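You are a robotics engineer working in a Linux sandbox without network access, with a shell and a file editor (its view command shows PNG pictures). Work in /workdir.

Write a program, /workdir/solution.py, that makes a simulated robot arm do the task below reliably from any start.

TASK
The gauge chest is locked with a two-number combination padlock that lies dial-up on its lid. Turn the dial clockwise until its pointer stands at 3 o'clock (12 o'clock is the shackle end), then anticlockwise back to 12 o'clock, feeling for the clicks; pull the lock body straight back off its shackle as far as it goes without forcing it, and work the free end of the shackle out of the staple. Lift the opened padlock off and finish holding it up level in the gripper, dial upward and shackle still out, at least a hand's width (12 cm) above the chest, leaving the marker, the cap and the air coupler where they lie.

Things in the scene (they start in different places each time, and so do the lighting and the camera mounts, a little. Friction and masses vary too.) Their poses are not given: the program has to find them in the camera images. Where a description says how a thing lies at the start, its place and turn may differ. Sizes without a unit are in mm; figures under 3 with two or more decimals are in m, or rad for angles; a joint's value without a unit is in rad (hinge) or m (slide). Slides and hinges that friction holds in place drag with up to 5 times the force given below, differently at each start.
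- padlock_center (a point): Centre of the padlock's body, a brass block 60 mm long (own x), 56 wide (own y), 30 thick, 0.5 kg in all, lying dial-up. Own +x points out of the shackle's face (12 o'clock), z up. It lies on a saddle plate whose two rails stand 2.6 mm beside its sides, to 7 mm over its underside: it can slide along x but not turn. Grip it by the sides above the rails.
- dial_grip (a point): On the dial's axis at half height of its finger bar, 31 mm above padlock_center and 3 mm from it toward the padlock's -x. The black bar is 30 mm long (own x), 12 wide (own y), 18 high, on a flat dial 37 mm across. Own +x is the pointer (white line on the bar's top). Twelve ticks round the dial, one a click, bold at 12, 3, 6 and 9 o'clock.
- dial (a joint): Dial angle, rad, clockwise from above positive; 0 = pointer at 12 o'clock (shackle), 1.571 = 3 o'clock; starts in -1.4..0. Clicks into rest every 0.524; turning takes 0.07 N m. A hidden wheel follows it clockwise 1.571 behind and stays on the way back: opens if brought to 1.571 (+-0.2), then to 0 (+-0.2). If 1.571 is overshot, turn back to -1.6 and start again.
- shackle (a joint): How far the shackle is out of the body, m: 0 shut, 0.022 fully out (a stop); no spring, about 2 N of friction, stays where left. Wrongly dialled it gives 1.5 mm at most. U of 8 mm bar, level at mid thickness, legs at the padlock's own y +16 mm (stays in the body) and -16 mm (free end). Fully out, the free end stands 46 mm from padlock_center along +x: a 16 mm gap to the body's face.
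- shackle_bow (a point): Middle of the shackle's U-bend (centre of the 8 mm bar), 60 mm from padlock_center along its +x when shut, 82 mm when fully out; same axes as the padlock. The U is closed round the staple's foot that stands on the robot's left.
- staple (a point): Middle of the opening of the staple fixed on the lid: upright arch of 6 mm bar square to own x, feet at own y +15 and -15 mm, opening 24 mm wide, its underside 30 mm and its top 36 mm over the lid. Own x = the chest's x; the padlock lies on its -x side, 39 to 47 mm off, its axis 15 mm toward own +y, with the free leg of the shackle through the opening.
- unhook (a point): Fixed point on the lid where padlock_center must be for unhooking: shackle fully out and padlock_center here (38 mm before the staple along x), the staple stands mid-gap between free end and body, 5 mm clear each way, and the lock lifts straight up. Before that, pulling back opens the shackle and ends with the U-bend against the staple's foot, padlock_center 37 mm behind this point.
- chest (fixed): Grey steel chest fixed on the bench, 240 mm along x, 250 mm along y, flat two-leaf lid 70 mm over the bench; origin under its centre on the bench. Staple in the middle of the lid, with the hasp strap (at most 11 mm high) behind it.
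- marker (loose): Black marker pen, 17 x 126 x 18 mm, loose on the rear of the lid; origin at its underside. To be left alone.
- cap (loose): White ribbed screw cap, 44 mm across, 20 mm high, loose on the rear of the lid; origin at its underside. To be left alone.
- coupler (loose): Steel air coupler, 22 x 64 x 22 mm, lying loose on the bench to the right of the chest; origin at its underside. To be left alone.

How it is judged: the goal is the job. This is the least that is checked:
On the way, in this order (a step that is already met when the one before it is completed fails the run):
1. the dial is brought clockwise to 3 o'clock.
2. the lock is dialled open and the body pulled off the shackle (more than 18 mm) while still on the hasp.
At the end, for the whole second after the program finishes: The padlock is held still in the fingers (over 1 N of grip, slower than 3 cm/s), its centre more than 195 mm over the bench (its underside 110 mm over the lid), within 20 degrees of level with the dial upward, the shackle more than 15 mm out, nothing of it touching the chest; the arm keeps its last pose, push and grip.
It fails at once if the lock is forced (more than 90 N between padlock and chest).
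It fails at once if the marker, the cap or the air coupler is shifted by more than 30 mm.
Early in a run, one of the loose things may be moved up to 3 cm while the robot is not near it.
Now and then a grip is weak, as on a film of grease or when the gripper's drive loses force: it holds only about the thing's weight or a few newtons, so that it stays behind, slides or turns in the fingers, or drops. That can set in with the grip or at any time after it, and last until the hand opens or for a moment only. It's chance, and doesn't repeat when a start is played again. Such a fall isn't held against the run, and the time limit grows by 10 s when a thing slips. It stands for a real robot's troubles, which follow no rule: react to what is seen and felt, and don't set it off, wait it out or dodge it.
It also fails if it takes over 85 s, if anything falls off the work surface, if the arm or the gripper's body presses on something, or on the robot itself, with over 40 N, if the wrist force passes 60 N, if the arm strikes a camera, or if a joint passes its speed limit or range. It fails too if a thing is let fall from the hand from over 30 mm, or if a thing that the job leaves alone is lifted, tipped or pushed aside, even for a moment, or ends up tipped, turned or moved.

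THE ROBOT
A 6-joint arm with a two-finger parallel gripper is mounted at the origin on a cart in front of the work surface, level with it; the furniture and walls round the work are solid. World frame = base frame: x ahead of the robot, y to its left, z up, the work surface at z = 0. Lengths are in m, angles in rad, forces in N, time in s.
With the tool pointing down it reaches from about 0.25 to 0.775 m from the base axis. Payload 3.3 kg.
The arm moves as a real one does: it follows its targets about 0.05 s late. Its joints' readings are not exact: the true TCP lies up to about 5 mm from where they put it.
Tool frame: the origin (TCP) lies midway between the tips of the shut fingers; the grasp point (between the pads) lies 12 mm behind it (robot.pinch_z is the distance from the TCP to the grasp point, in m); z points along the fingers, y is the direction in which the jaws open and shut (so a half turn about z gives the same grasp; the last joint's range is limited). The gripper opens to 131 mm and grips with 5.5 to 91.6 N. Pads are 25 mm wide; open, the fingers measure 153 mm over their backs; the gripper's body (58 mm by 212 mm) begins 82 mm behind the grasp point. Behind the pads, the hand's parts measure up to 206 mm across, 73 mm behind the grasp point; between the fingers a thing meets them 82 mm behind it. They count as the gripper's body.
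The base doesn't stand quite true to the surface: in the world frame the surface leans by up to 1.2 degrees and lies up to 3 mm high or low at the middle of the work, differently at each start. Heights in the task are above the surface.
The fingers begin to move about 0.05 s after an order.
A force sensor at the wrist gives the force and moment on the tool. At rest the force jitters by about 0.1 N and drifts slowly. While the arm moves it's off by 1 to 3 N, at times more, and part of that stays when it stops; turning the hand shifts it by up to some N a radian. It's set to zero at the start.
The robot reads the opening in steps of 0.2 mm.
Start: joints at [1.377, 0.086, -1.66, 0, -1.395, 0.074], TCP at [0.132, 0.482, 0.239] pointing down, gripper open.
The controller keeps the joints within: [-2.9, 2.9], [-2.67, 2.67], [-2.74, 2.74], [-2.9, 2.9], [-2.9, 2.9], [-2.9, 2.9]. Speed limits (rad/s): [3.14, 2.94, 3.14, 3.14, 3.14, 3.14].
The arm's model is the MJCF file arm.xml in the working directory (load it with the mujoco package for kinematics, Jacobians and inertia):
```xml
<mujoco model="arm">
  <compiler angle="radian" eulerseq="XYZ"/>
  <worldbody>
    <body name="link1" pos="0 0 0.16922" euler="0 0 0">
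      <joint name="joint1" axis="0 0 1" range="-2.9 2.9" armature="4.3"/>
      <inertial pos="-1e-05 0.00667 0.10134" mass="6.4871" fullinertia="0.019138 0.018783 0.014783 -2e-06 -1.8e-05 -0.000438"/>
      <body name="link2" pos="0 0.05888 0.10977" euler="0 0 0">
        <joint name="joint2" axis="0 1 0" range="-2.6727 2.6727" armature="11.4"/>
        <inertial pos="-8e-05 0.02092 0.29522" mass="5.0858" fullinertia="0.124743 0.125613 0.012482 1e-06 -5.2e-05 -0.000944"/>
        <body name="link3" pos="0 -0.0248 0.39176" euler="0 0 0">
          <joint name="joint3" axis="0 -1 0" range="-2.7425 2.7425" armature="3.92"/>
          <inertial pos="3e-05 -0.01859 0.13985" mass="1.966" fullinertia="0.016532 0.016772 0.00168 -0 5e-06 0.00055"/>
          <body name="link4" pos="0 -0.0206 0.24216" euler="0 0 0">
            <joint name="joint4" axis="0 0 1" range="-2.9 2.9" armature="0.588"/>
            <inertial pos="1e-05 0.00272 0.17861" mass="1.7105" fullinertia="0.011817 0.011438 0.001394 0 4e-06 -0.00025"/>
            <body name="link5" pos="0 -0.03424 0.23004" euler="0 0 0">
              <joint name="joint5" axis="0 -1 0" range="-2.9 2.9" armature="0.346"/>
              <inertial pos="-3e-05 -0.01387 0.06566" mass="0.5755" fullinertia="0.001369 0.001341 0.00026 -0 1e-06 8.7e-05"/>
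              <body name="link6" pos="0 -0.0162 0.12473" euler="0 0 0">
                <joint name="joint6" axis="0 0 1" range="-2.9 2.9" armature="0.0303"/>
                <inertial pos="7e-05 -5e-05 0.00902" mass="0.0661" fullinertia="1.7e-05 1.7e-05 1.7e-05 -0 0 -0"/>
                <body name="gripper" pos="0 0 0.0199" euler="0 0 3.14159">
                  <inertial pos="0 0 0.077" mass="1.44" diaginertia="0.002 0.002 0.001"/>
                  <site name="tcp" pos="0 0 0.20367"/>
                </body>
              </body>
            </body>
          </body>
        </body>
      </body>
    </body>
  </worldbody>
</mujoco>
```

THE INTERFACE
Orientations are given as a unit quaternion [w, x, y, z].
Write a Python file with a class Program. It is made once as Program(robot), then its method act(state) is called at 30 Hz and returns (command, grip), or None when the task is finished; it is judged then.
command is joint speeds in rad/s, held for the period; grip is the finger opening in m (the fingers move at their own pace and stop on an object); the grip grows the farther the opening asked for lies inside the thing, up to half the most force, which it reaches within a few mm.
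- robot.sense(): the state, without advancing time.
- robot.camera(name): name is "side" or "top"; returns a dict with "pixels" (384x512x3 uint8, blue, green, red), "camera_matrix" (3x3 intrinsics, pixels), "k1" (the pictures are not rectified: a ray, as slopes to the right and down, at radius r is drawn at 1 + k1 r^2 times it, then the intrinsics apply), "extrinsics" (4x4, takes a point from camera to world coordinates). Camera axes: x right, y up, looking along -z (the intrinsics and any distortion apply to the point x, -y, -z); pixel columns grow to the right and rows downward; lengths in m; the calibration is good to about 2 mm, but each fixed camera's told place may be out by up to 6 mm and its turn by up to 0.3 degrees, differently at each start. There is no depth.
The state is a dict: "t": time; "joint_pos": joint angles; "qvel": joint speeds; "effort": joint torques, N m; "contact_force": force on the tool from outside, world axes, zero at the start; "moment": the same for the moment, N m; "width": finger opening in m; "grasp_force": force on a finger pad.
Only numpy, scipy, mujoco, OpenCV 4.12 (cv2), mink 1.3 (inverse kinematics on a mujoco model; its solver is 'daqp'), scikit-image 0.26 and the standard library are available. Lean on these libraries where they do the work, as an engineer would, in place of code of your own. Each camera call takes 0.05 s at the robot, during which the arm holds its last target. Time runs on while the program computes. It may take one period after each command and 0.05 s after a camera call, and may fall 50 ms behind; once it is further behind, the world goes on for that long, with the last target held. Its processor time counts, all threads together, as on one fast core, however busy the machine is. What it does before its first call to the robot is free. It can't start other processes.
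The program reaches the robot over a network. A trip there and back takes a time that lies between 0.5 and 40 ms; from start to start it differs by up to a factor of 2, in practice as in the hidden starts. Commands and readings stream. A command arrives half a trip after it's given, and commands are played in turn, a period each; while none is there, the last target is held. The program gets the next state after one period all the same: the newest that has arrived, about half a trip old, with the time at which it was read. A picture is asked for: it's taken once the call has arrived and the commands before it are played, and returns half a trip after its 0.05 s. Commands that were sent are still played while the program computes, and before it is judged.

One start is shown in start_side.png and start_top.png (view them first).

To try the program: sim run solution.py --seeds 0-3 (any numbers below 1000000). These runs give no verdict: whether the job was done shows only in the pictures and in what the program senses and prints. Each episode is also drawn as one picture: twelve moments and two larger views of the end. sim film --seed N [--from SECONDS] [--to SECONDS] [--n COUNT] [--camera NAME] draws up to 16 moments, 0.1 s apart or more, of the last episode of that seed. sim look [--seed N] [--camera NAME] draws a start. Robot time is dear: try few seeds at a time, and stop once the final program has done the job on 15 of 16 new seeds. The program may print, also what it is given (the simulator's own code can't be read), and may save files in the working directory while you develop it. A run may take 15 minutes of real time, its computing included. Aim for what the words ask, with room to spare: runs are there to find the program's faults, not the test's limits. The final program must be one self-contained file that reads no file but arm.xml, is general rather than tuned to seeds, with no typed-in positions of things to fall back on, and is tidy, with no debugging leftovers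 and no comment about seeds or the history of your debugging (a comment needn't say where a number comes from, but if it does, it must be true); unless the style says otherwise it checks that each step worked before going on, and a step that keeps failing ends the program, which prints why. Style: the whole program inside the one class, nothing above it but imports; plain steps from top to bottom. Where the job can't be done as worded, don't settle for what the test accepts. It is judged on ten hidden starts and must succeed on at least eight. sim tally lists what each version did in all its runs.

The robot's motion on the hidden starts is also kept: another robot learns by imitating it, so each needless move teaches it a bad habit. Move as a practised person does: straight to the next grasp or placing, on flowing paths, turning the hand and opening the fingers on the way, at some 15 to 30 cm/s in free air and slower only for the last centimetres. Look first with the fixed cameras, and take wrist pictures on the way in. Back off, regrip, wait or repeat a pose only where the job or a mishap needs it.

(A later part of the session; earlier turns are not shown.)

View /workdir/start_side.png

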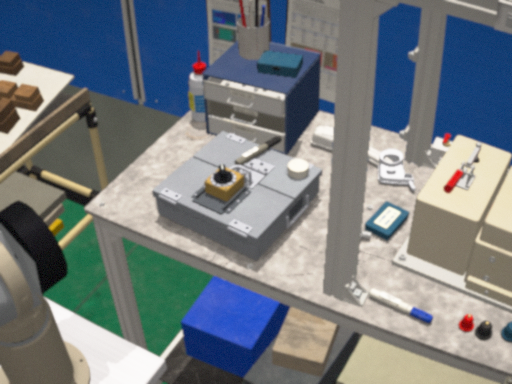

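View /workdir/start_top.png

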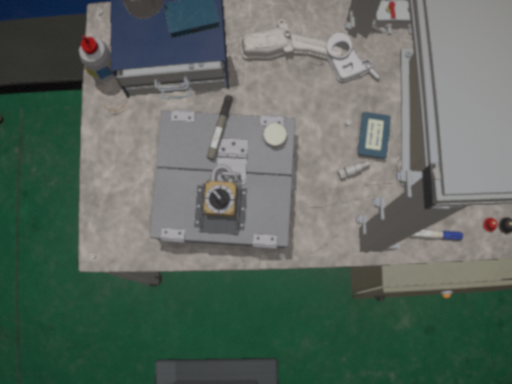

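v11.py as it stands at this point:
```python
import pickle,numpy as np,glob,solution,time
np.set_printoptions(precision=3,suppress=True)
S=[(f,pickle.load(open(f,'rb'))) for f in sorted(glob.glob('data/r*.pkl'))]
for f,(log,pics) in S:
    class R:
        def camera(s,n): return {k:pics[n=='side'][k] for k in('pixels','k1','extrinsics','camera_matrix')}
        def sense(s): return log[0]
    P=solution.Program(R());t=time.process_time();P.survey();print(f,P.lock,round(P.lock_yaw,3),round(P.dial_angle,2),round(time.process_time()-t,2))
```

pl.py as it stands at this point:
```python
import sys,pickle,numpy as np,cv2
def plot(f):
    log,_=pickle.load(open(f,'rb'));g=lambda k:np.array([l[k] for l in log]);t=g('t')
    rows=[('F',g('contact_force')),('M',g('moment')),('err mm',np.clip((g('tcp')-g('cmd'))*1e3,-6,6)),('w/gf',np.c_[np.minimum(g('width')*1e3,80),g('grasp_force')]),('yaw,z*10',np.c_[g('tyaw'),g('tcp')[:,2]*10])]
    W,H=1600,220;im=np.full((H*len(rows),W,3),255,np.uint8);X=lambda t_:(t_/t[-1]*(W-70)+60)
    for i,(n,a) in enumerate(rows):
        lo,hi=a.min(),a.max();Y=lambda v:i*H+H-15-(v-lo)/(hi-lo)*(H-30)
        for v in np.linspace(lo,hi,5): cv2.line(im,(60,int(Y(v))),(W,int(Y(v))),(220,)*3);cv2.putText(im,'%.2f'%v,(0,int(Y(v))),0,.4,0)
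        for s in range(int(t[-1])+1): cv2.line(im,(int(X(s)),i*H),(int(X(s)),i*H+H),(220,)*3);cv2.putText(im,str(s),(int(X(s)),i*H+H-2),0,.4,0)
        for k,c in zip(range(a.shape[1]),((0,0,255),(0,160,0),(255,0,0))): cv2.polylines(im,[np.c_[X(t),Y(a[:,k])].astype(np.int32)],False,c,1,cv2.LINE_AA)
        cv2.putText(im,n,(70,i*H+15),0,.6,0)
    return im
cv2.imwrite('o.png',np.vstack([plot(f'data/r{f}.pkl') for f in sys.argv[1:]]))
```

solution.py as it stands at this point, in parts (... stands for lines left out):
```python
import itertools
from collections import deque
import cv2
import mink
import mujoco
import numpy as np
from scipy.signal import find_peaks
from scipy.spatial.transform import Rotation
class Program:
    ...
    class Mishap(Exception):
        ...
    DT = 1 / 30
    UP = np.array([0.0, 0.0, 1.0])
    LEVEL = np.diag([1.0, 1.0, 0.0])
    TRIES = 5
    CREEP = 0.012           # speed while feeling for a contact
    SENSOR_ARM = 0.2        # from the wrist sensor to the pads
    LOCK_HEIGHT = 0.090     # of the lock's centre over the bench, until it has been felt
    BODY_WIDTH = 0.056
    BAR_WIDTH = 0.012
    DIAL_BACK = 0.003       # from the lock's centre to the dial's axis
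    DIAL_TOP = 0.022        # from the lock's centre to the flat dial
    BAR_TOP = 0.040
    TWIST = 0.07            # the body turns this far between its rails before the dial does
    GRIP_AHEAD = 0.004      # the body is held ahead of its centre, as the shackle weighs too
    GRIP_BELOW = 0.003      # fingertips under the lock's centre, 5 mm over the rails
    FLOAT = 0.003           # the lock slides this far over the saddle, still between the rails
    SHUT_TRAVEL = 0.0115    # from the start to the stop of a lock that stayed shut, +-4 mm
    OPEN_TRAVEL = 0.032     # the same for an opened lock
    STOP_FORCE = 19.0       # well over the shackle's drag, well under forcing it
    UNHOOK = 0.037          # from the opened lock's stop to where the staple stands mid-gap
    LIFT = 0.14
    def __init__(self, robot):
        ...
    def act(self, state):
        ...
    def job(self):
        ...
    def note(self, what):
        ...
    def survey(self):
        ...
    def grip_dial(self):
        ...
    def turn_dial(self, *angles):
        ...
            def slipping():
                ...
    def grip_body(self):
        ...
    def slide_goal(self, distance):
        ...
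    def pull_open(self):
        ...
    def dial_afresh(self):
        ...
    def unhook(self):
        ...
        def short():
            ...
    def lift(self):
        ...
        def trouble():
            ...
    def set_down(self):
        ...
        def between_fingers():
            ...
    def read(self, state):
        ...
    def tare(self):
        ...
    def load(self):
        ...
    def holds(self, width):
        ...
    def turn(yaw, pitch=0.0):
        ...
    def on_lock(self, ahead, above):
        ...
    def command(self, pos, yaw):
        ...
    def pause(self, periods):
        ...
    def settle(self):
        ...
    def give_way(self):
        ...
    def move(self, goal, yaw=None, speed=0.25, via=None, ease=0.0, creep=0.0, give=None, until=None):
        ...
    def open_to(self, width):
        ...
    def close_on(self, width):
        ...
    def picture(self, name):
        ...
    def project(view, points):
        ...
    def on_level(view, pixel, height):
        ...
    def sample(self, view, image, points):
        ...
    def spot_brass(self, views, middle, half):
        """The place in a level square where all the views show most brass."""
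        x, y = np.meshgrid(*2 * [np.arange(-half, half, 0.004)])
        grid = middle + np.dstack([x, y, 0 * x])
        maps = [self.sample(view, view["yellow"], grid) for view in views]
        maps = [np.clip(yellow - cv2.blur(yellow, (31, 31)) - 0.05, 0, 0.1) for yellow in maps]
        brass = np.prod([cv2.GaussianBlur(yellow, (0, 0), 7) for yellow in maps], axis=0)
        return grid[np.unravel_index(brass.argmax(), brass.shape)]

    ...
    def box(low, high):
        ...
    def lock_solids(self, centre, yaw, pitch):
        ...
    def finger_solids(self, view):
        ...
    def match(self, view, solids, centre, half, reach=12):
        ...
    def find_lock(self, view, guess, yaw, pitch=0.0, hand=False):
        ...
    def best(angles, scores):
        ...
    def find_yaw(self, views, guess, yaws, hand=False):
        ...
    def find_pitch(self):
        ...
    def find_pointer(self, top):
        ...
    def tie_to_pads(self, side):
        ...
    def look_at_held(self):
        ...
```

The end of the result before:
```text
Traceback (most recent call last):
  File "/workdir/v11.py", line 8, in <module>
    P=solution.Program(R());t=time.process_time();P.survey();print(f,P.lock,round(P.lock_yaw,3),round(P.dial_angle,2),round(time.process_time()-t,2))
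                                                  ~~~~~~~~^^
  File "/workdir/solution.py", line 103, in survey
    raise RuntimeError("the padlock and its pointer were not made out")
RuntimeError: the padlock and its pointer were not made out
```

```bash
cd /workdir; cat > v12.py <<'E'
import pickle,numpy as np,glob,solution,cv2
np.set_printoptions(precision=3,suppress=True)
row=[]
for f in sorted(glob.glob('data/r*.pkl')):
    log,pics=pickle.load(open(f,'rb'))
    class R:
        def camera(s,n): return {k:pics[n=='side'][k] for k in('pixels','k1','extrinsics','camera_matrix')}
        def sense(s): return log[0]
    P=solution.Program(R());v=P.picture('top'),P.picture('side')
    g=P.spot_brass(v,np.array([.5,0,.09]),.3);y=P.find_yaw(v,g,np.linspace(-.7,.7,13));P.lock,sc=P.find_lock(v[0],g,y);P.lock_yaw=y
    print(f,g,y,P.lock,sc,P.find_pointer(v[0]))
    u,w=P.project(v[0],P.lock).astype(int);row.append(cv2.resize(v[0]['pixels'][w-24:w+24,u-24:u+24],None,fx=5,fy=5,interpolation=cv2.INTER_CUBIC))
cv2.imwrite('o.png',np.hstack(row))
E
python v12.py
```

View /workdir/o.png

```text
data/r18536.pkl [ 0.2   -0.016  0.09 ] -0.7 [0.223 0.003 0.09 ] 0.0 2.4372803523456965
data/r23032.pkl [ 0.504 -0.104  0.09 ] 0.14583333333333326 [ 0.514 -0.093  0.09 ] 0.9624953866004944 -0.43922727737275896
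data/r4644.pkl [ 0.2  -0.02  0.09] -0.7 [0.221 0.002 0.09 ] 0.0 2.431396077462976
data/r73845.pkl [ 0.496 -0.036  0.09 ] -0.22166666666666665 [ 0.504 -0.028  0.09 ] 0.956602931022644 -1.2859782048189001
data/r77268.pkl [ 0.2   -0.024  0.09 ] -0.7 [ 0.222 -0.003  0.09 ] 0.0 0.6492998764046692
data/r81448.pkl [ 0.496 -0.088  0.09 ] -0.14000000000000004 [ 0.503 -0.082  0.09 ] 0.9561120271682739 -1.015757499753512
data/r839.pkl [ 0.48  -0.132  0.09 ] 0.0058333333333333015 [ 0.499 -0.124  0.09 ] 0.9362750053405762 -0.9939163499082855
Traceback (most recent call last):
  File "/workdir/v12.py", line 13, in <module>
    cv2.imwrite('o.png',np.hstack(row))
                        ~~~~~~~~~^^^^^
ValueError: all the input array dimensions except for the concatenation axis must match exactly, but along dimension 0, the array at index 0 has size 185 and the array at index 1 has size 240
```

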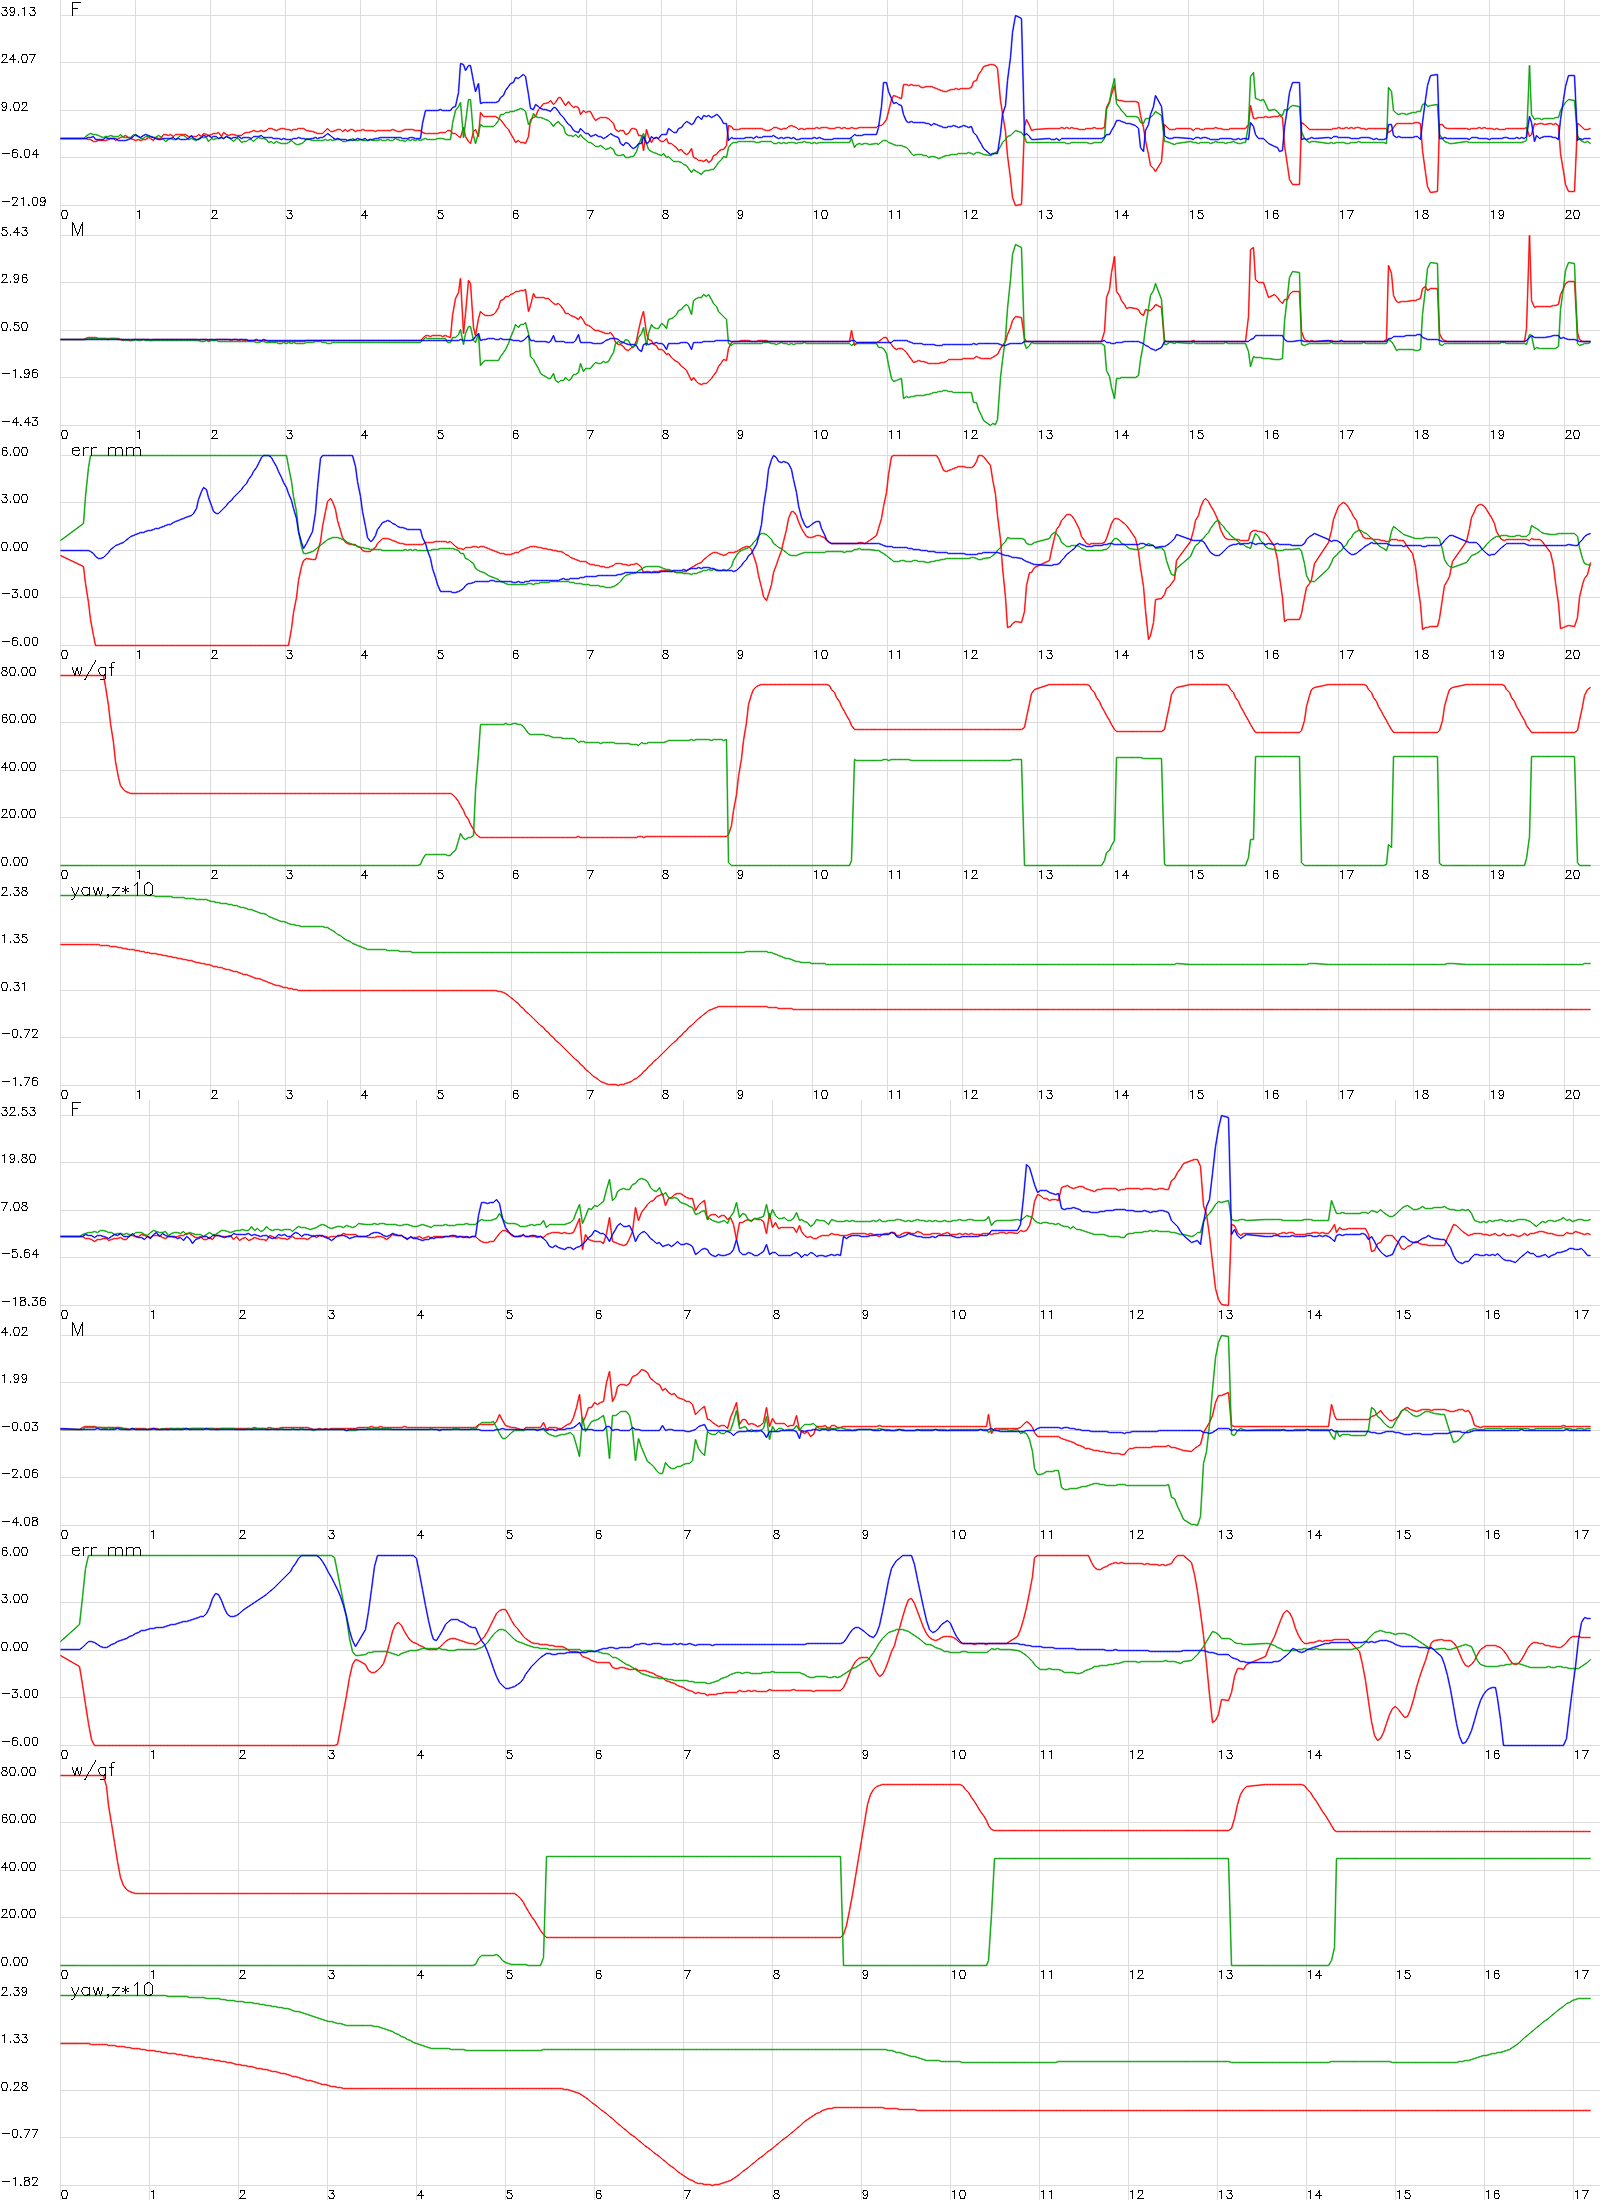

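```bash
cd /workdir; python - <<'E'
s=open('solution.py').read()
a='''        maps = [self.sample(view, view["yellow"], grid) for view in views]
        maps = [np.clip(yellow - cv2.blur(yellow, (31, 31)) - 0.05, 0, 0.1) for yellow in maps]
'''
b='''        maps = [np.maximum(self.sample(view, view["yellow"], grid + 0.008 * self.UP), 0) for view in views]
        maps = [np.clip(yellow - cv2.blur(yellow, (41, 41)) - 0.04, 0, 0.1) for yellow in maps]
'''
assert a in s
open('solution.py','w').write(s.replace(a,b))
E
python v11.py && sim run dev.py --seeds 3-6
```

```text
data/r18536.pkl [ 0.531 -0.118  0.09 ] -0.177 -0.48 0.37
data/r23032.pkl [ 0.514 -0.092  0.09 ] 0.154 -0.43 0.39
data/r4644.pkl [ 0.511 -0.122  0.09 ] 0.132 0.03 0.38
data/r73845.pkl [ 0.504 -0.028  0.09 ] -0.222 -1.29 0.36
data/r77268.pkl [ 0.487 -0.092  0.09 ] -0.115 -0.42 0.36
data/r81448.pkl [ 0.503 -0.082  0.09 ] -0.144 -1.02 0.37
data/r839.pkl [ 0.498 -0.124  0.09 ] 0.016 -0.92 0.35
seed 3: ran (18.09 s, 0.15 s of it while the program computed)
  peaks (forces smoothed over 0.04 s; joint_speed as a share of its limit): {'wrist_N': 22.54, 'joint_speed': 0.53}
  printed:
    survey [503.6 -27.9  90. ] -0.222 -1.286
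    pads 0.987 [0.2 2.1]
    clicks [13 23 33 43 53] [37. 42. 36. 38. 48.]
    clicks [ 2 20 30] [ 5. 37. 43.]
    dialled [506.7 -23.7  87.8] [0.8 0.9 0. ]
     look 12.2 0.953 slip 1.7 held [-5.9 -1.2  2.6] from start [-2.5 -0.4  1.3] F [-0.1 -0.  -5.3]
     look 13.9 0.96 slip 0.8 held [-5.9 -2.   2.6] from start [-30.4  -2.3   5.5] F [ 18.7   4.4 -12.1]
     look 15.0 0.962 slip 1.2 held [-5.3 -0.9  2.6] from start [7.8 1.3 2.7] F [ 0.  -0.  -5.1]
     look 16.7 0.93 slip 0.4 held [-4.9 -0.9  2.6] from start [  8.4   1.5 144.4] F [-0.1  0.1 -5.7]
     pitch -0.022
    Holding the opened padlock up at 16.7 s.
    /workdir/data/r73845.pkl
seed 4: ran (17.94 s, 0.14 s of it while the program computed)
  peaks (forces smoothed over 0.04 s; joint_speed as a share of its limit): {'wrist_N': 24.37, 'joint_speed': 0.51}
  printed:
    survey [ 531.1 -117.9   90. ] -0.177 -0.48
    pads 0.966 [-1.6  3. ]
    clicks [ 7 17 27 36] [30. 25. 34. 32.]
    clicks [ 9 19 29] [48. 32. 20.]
    dialled [ 538.8 -120.6   92.9] [-0.5  0.1  0. ]
     look 11.8 0.96 slip 1.7 held [-6.1  0.   2.5] from start [-4.  -0.2  1.1] F [-0.   0.1 -5. ]
     look 13.8 0.96 slip 0.3 held [-6.3 -0.2  2.5] from start [-34.7  -0.7   4.7] F [ 19.8   2.2 -13.2]
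     look 14.8 0.958 slip 0.5 held [-5.9  0.1  2.5] from start [3.4 0.8 2.6] F [-0.1 -0.1 -4.8]
     look 16.6 0.926 slip 1.6 held [-4.4 -0.7  2.5] from start [  5.1  -0.2 144.5] F [-0.1  0.1 -4.9]
     pitch -0.022
    Holding the opened padlock up at 16.6 s.
    /workdir/data/r18536.pkl
seed 5: ran (17.85 s, 0.21 s of it while the program computed)
  peaks (forces smoothed over 0.04 s; joint_speed as a share of its limit): {'wrist_N': 24.56, 'joint_speed': 0.52}
  printed:
    survey [487.4 -92.3  90. ] -0.115 -0.419
    pads 0.986 [-2.7  0.1]
    clicks [ 4 15 25 34] [17. 29. 39. 28.]
    clicks [10 20 30] [61. 37. 27.]
    dialled [490.4 -94.3  89.8] [0.3 1.8 0. ]
     look 12.1 0.968 slip 2.1 held [-6.2 -1.3  2.6] from start [-3.4  0.6  1.2] F [ 0.1  0.2 -5. ]
     look 13.7 0.969 slip 0.6 held [-6.6 -1.7  2.6] from start [-30.4   0.1   5.4] F [ 21.2   3.9 -13.5]
     look 14.7 0.968 slip 0.9 held [-5.8 -1.4  2.6] from start [7.9 0.5 2.7] F [-0.2  0.1 -4.9]
     look 16.5 0.945 slip 1.8 held [-4.  -1.3  2.6] from start [ 10.    0.7 144.4] F [ 0.2 -0.1 -5.2]
     pitch -0.06
    Holding the opened padlock up at 16.5 s.
    /workdir/data/r77268.pkl
seed 6: ran (17.43 s, 0.17 s of it while the program computed)
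  peaks (forces smoothed over 0.04 s; joint_speed as a share of its limit): {'wrist_N': 24.67, 'joint_speed': 0.51}
  printed:
    survey [ 511.4 -122.4   90. ] 0.132 0.027
    pads 0.972 [-1.6 -1.4]
    clicks [ 7 18 27] [12. 29. 13.]
    clicks [ 9 19 29] [ 6. 15. 15.]
    dialled [ 512.9 -122.4   93. ] [-0.3 -0.1  0. ]
     look 11.4 0.971 slip 0.8 held [-5.2 -0.2  2.6] from start [-2.8  0.3  1.1] F [-0.4 -0.1 -6.1]
     look 13.2 0.97 slip 0.2 held [-5.3 -0.3  2.6] from start [-32.4   0.8   4.9] F [ 20.3   1.2 -14.7]
     look 14.3 0.97 slip 0.4 held [-4.8 -0.2  2.6] from start [5.7 0.  2.8] F [-0.2 -0.2 -6.2]
     look 16.1 0.956 slip 1.9 held [-3.   0.2  2.6] from start [  7.7   0.4 144.5] F [-0.2 -0.3 -6.2]
     pitch -0.008
    Holding the opened padlock up at 16.1 s.
    /workdir/data/r4644.pkl
seed 3 drawn, picture: /workdir/pics/film_19_3.png
seed 4 drawn, picture: /workdir/pics/film_19_4.png
seed 5 drawn, picture: /workdir/pics/film_19_5.png
seed 6 drawn, picture: /workdir/pics/film_19_6.png
4 run
```

```bash
cd /workdir; python pl.py 73845 4644; python -c "
import cv2;i=cv2.imread('pics/film_19_6.png');cv2.imwrite('o2.png',cv2.resize(i[760:1000,760:1040],None,fx=4,fy=4,interpolation=cv2.INTER_CUBIC))"
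```

View /workdir/o.png

View /workdir/o2.png

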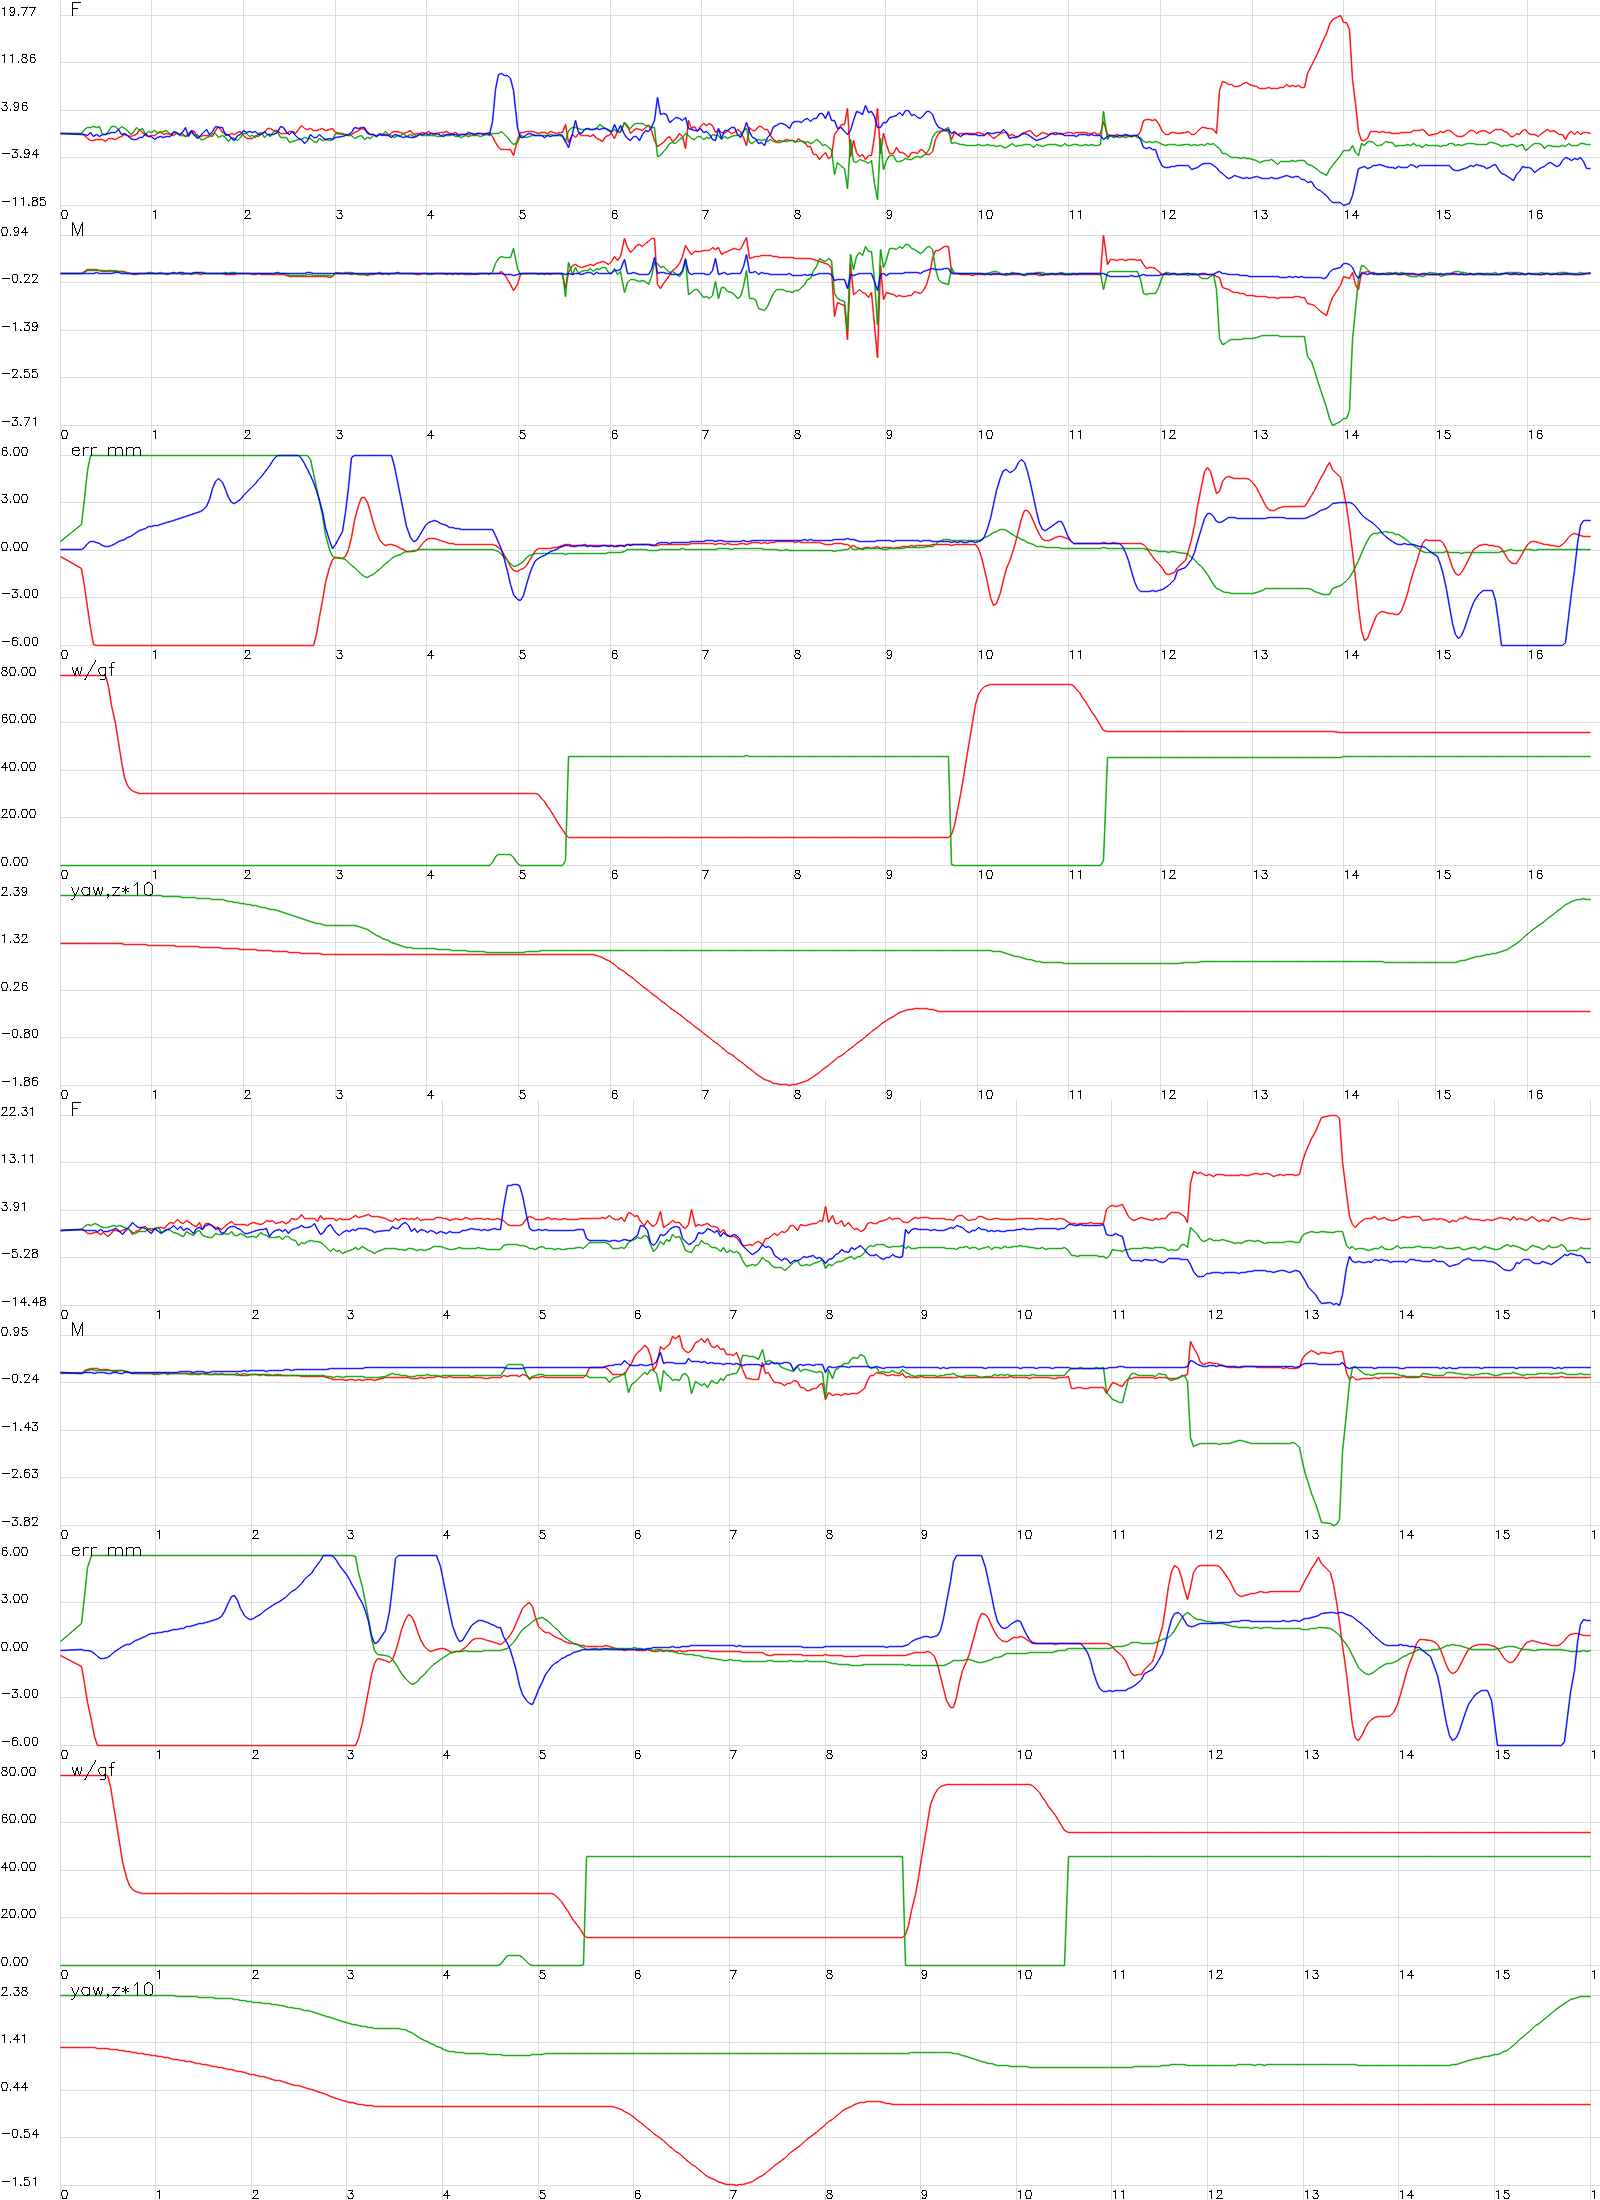

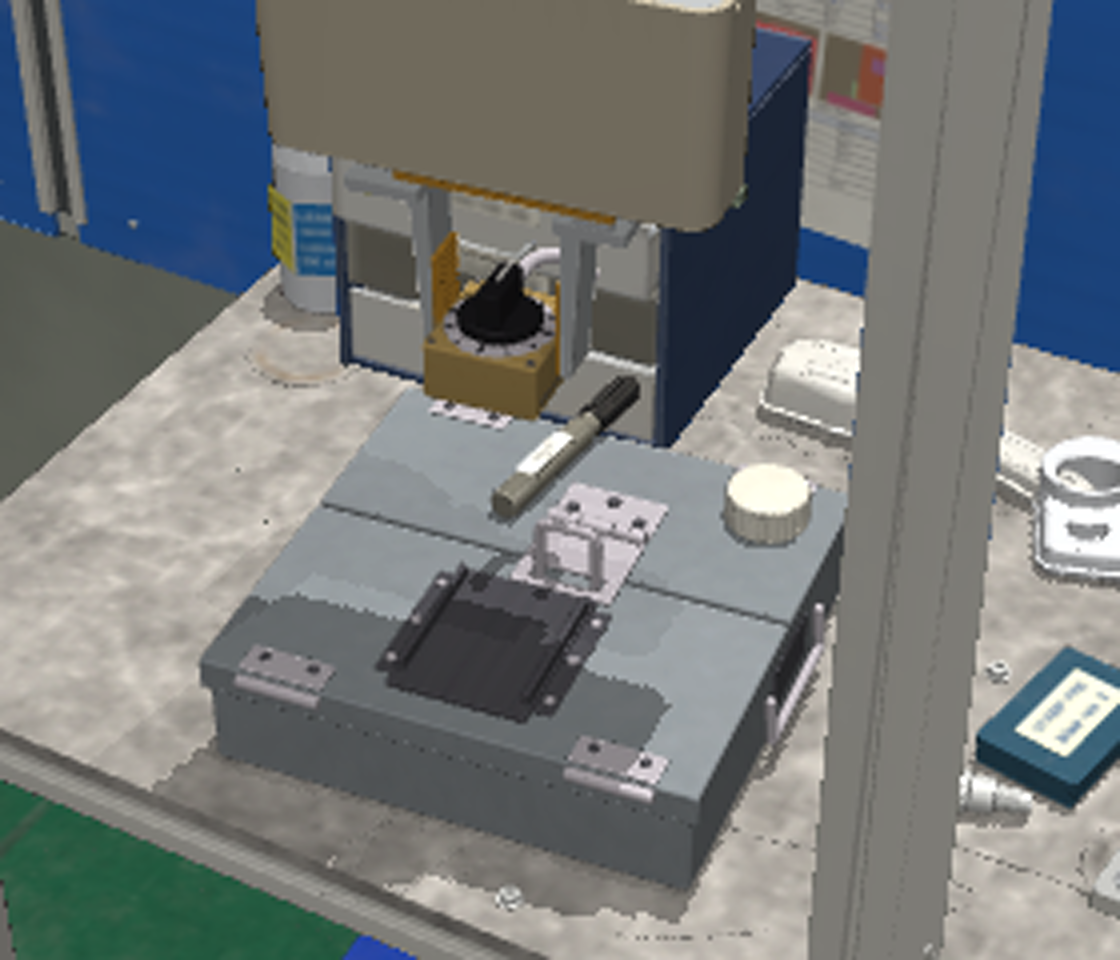

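```bash
cd /workdir; cat > mkfault.py <<'E'
import sys
T='''
Base=Program
class Program(Base):
    MODE=%r
    weak=False; used=False; phase=''; n=0
    def _ph(s,n): s.phase=n; s.n=0
    def turn_dial(s,*a):
        s._ph('dial')
        if s.MODE=='wrong' and not s.used: s.used=True; a=(2.1,0.)
        yield from super().turn_dial(*a)
    def pull_open(s): s._ph('pull'); yield from super().pull_open()
    def unhook(s): s._ph('unhook'); yield from super().unhook()
    def lift(s): s._ph('lift'); yield from super().lift()
    def read(s,st):
        if s.weak and s.MODE in('pull','unhook','stay','drop','dropmid') and s.fake(st): st=dict(st,grasp_force=45.,width=.0558)
        super().read(st)
    def fake(s,st): return s.phase!='lift' or s.MODE=='stay'
    def act(s,st):
        out=super().act(st)
        if out is None: return out
        s.n+=1
        ph,n={'dial':('dial',38),'pull':('pull',18),'unhook':('unhook',12),'stay':('lift',1),'drop':('lift',42),'dropmid':('lift',28),'wrong':('',0)}[s.MODE]
        if not s.used and s.phase==ph and s.n==n: s.weak=s.used=True; print('INJECT',round(st['t'],1),s.tcp*1e3)
        if s.weak and s.grip>(.02 if s.MODE=='dial' else .06): s.weak=False
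        if s.weak: return out[0],(.0135 if s.MODE=='dial' else .0565)
        return out
'''
for m in sys.argv[1:]: open(f'f_{m}.py','w').write(open('dev.py').read()+T%m)
E
python mkfault.py dial pull unhook stay drop dropmid wrong
i=7; for m in dial pull unhook stay drop dropmid wrong; do echo "=== $m"; sim run f_$m.py --seeds $i; i=$((i+1)); done
```

```text
=== dial
seed 7: ran (18.49 s, 0.18 s of it while the program computed)
  peaks (forces smoothed over 0.04 s; joint_speed as a share of its limit): {'wrist_N': 23.64, 'joint_speed': 0.54}
  printed:
    survey [520.8 -51.   90. ] -0.064 -0.436
    pads 0.962 [-4.1  0.8]
    INJECT 6.8 [517.  -52.8 118.5]
    At 6.9 s the grip on the dial gave way.
    clicks [ 7 16 26 36] [53. 31. 44. 52.]
    clicks [10 20 30] [74. 52. 41.]
    dialled [520.5 -53.8  92.2] [-2.3  2.3  0. ]
     look 12.3 0.965 slip 1.5 held [-5.2 -1.3  2.6] from start [-5.1  0.9  1.3] F [ 0.1  0.  -5.9]
     look 14.3 0.969 slip 0.5 held [-5.2 -1.8  2.6] from start [-34.1  -0.1   5.5] F [ 20.8   3.8 -11.9]
     look 15.3 0.974 slip 1.1 held [-4.5 -0.9  2.6] from start [4.2 1.9 2.8] F [-0.1 -0.2 -5.6]
     look 17.1 0.875 slip 1.4 held [-3.3 -0.4  2.6] from start [  5.7   1.7 144.5] F [-0.1 -0.4 -5.8]
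     pitch -0.03
    Holding the opened padlock up at 17.1 s.
    /workdir/data/r88548.pkl
seed 7 drawn, picture: /workdir/pics/film_20_7.png
1 run
=== pull
seed 8: ran (32.49 s, 0.52 s of it while the program computed)
  peaks (forces smoothed over 0.04 s; joint_speed as a share of its limit): {'wrist_N': 43.07, 'joint_speed': 0.51}
  printed:
    survey [515.9 -62.4  90. ] -0.204 -0.02
    pads 0.994 [2.5 3.1]
    clicks [ 8 18 28] [ 8. 17. 13.]
    clicks [19 29] [13. 16.]
    dialled [519.4 -61.2  89.4] [0.1 0.1 0. ]
     look 11.8 0.947 slip 1.0 held [-5.4  0.2  2.6] from start [-2.5  0.1  1.2] F [ 0.  -0.1 -5. ]
    INJECT 12.3 [509.5 -60.6  90.4]
     look 14.2 0.792 slip 25.0 held [19.2  5.1  2.6] from start [-20.3   5.    3.1] F [ 0.1  0.4 -0.3]
    At 14.2 s the body slipped before the stop was felt.
     refound 0.709 [-19.2  15.2   0. ] 0.06 False
     look 16.5 0.882 slip 9.1 held [-3.   3.1  1.9] from start [-17.9   6.2  -0. ] F [  0.3 -21.    8.7]
    At 17.4 s the shackle caught on the staple.
     refound 0.914 [-21.9   6.9   0. ] -0.09 False
     look 20.1 0.927 slip 2.0 held [-4.   2.4  2.6] from start [-21.6   8.9  -0. ] F [-0.7 -0.4  2. ]
    At 21.0 s the shackle caught on the staple.
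     refound 0.907 [-26.9   6.3   0. ] -0.15 False
     look 23.5 0.921 slip 1.1 held [-3.9  1.8  2.5] from start [-26.4   7.3  -0. ] F [-0.1 -2.1  1.4]
    At 24.4 s the shackle caught on the staple.
     refound 0.925 [-30.9  -0.4  -0. ] 0.0 True
     look 27.4 0.945 slip 0.5 held [-4.1  0.5  2.4] from start [-32.2  -0.    1.2] F [ 0.7  0.4 -5.8]
     look 28.3 0.941 slip 0.2 held [-3.9  0.4  2.4] from start [-35.2  -0.5   5.2] F [19.4  1.2 -9.6]
     look 29.4 0.948 slip 0.6 held [-3.5  0.9  2.4] from start [2.9 0.9 2.5] F [-0.2 -0.1 -5.5]
     look 31.1 0.88 slip 1.8 held [-1.6  0.8  2.4] from start [  5.    0.7 144.3] F [-0.3 -0.  -5.5]
     pitch -0.045
    Holding the opened padlock up at 31.1 s.
    /workdir/data/r85360.pkl
seed 8 drawn, picture: /workdir/pics/film_21_8.png
1 run
=== unhook
seed 9: ran (1.51 s, 0.1 s of it while the program computed)
  peaks (forces smoothed over 0.04 s; joint_speed as a share of its limit): {'wrist_N': 0.03, 'joint_speed': 0.0}
  printed:
    Giving up at 0.0 s: the padlock and its pointer were not made out.
    /workdir/data/r93250.pkl
1 run
=== stay
seed 10: ran (25.96 s, 0.42 s of it while the program computed)
  peaks (forces smoothed over 0.04 s; joint_speed as a share of its limit): {'wrist_N': 24.7, 'joint_speed': 0.52}
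  printed:
    survey [515.1 -78.6  90. ] 0.156 -0.934
    pads 0.976 [-5.3  0.9]
    clicks [ 4 16 26 36 46] [16. 28. 25. 26. 34.]
    clicks [ 9 19 29] [40. 28. 21.]
    dialled [518.8 -80.7  92.6] [-0.6 -1.1  0. ]
     look 11.9 0.946 slip 2.4 held [-6.8  0.5  2.6] from start [-5.   0.1  1.1] F [-0.5 -0.3 -4.8]
     look 14.2 0.828 slip 31.6 held [24.1  7.   2.6] from start [-13.9   7.    3.1] F [ 3.6 -1.1 -0.6]
    At 14.2 s the body slipped before the stop was felt.
     refound 0.906 [-10.8   0.6   0. ] 0.0 True
     look 16.8 0.953 slip 1.0 held [-3.4  1.   2.6] from start [-10.2   1.4   1.2] F [ 0.5 -0.1 -6.7]
     look 18.5 0.956 slip 0.5 held [-3.6  1.4  2.6] from start [-33.2   1.7   5.8] F [ 20.3  -0.7 -14.8]
     look 19.6 0.953 slip 0.6 held [-3.1  1.3  2.6] from start [ 5.  -0.2  2.8] F [-0.2 -0.1 -6.4]
    INJECT 19.5 [527.  -80.9  92.8]
    At 19.9 s the lock slipped on the way up.
     refound 0.931 [ 4.6 -1.7  0. ] -0.06 True
     look 22.6 0.95 slip 0.5 held [-4.8  0.3  2.7] from start [ 2.5 -1.1  1.3] F [-0.6  2.  -7.9]
     look 22.8 0.947 slip 0.3 held [-5.   0.4  2.7] from start [ 2.9 -1.1  2.9] F [-0.6  2.5 -7.8]
     look 24.6 0.934 slip 1.2 held [-3.8  0.3  2.7] from start [  5.6  -0.1 144.6] F [-0.2  0.2 -6.7]
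     pitch 0.015
    Holding the opened padlock up at 24.6 s.
    /workdir/data/r8576.pkl
seed 10 drawn, picture: /workdir/pics/film_23_10.png
1 run
=== drop
seed 11: ran (17.83 s, 0.19 s of it while the program computed)
  peaks (forces smoothed over 0.04 s; joint_speed as a share of its limit): {'wrist_N': 24.11, 'joint_speed': 0.51}
  printed:
    survey [ 525.6 -119.3   90. ] -0.097 -0.027
    pads 0.986 [-2.6 -2. ]
    clicks [ 8 18 28] [23. 20. 29.]
    clicks [ 9 19 29] [34. 19. 13.]
    dialled [ 536.5 -120.5   87.1] [0.2 0.5 0. ]
     look 11.9 0.947 slip 1.4 held [-5.6 -0.7  2.5] from start [-2.7 -0.2  1.1] F [-0.1 -0.3 -5.4]
     look 13.6 0.943 slip 0.7 held [-5.2 -1.3  2.5] from start [-30.8  -0.5   3.8] F [ 20.2  -1.  -13.5]
     look 14.6 0.944 slip 0.8 held [-4.5 -1.   2.5] from start [ 7.5 -0.   2.6] F [-0.1 -0.2 -5.3]
    INJECT 16.0 [ 548.3 -120.4  206.1]
    At 16.1 s the lock slipped on the way up.
    Giving up at 16.4 s: the padlock no longer lies dial-up in sight.
    /workdir/data/r66952.pkl
seed 11 drawn, picture: /workdir/pics/film_24_11.png
1 run
=== dropmid
seed 12: ran (15.83 s, 0.21 s of it while the program computed)
  peaks (forces smoothed over 0.04 s; joint_speed as a share of its limit): {'wrist_N': 13.03, 'joint_speed': 0.51}
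  printed:
    survey [505.2  57.8  90. ] 0.014 -0.549
    pads 0.94 [-4.7  0.8]
    clicks [ 7 17 36 49] [13. 18. 12. 17.]
    clicks [ 7 19 29 40] [16. 13. 21.  9.]
    dialled [503.8  51.3  88.3] [1. 6. 0.]
     look 11.6 0.952 slip 3.0 held [-5.4 -2.9  2.6] from start [-1.5  2.8  1.2] F [-0.1 -0.1 -5.9]
     look 14.1 0.733 slip 28.4 held [21.7  5.9  2.6] from start [-15.2   9.8   5.1] F [ 7.   1.5 -1.5]
    At 14.1 s the body slipped before the stop was felt.
    Giving up at 14.4 s: the padlock no longer lies dial-up in sight.
    /workdir/data/r62819.pkl
seed 12 drawn, picture: /workdir/pics/film_25_12.png
1 run
=== wrong
seed 13: ran (32.54 s, 0.26 s of it while the program computed)
  peaks (forces smoothed over 0.04 s; joint_speed as a share of its limit): {'wrist_N': 29.6, 'joint_speed': 0.54}
  printed:
    survey [ 556.2 -148.9   90. ] 0.128 -0.463
    pads 0.904 [-2.1  2. ]
    clicks [ 8 17 26 36 46] [42. 42. 52. 62. 57.]
    clicks [10 20 30 40] [59. 71. 45. 39.]
    dialled [ 552.5 -153.4   89.8] [0.7 2.8 0. ]
     look 13.1 0.979 slip 1.2 held [-5.  -0.9  2.5] from start [-1.4  2.3  1.1] F [-0.  -0.  -5.3]
     look 13.8 0.977 slip 0.5 held [-5.2 -1.4  2.5] from start [-10.7   2.3   4.5] F [ 25.3   0.9 -17.3]
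    pads 0.981 [-2.   2.6]
    clicks [ 8 18 28] [52. 45. 48.]
    clicks [10 20 31 41 51 60] [79. 51. 54. 52. 50. 44.]
    clicks [ 3  9 20 30] [ 8. 29. 47. 48.]
    dialled [ 544.8 -151.5   90.5] [ 2.6 -1.   0. ]
    At 23.8 s the lock had stayed shut and was dialled afresh.
     refound 0.98 [-4.5  1.3  0. ] 0.0 True
     look 27.0 0.976 slip 0.5 held [-4.8 -0.7  2.6] from start [-6.2  1.3  1.1] F [ 1.8 -2.  -8.5]
     look 28.4 0.972 slip 0.4 held [-5.2 -0.5  2.6] from start [-27.5  -0.2   6.1] F [ 20.1  -0.5 -11. ]
     look 29.4 0.97 slip 0.8 held [-4.5 -0.9  2.6] from start [11.1 -0.1  3.1] F [-0.5  0.8 -5.7]
     look 31.2 0.973 slip 1.4 held [-3.2 -1.2  2.6] from start [ 12.4  -0.1 144.6] F [-0.3  0.2 -5.6]
     pitch 0.008
    Holding the opened padlock up at 31.2 s.
    /workdir/data/r16638.pkl
seed 13 drawn, picture: /workdir/pics/film_26_13.png
1 run
```

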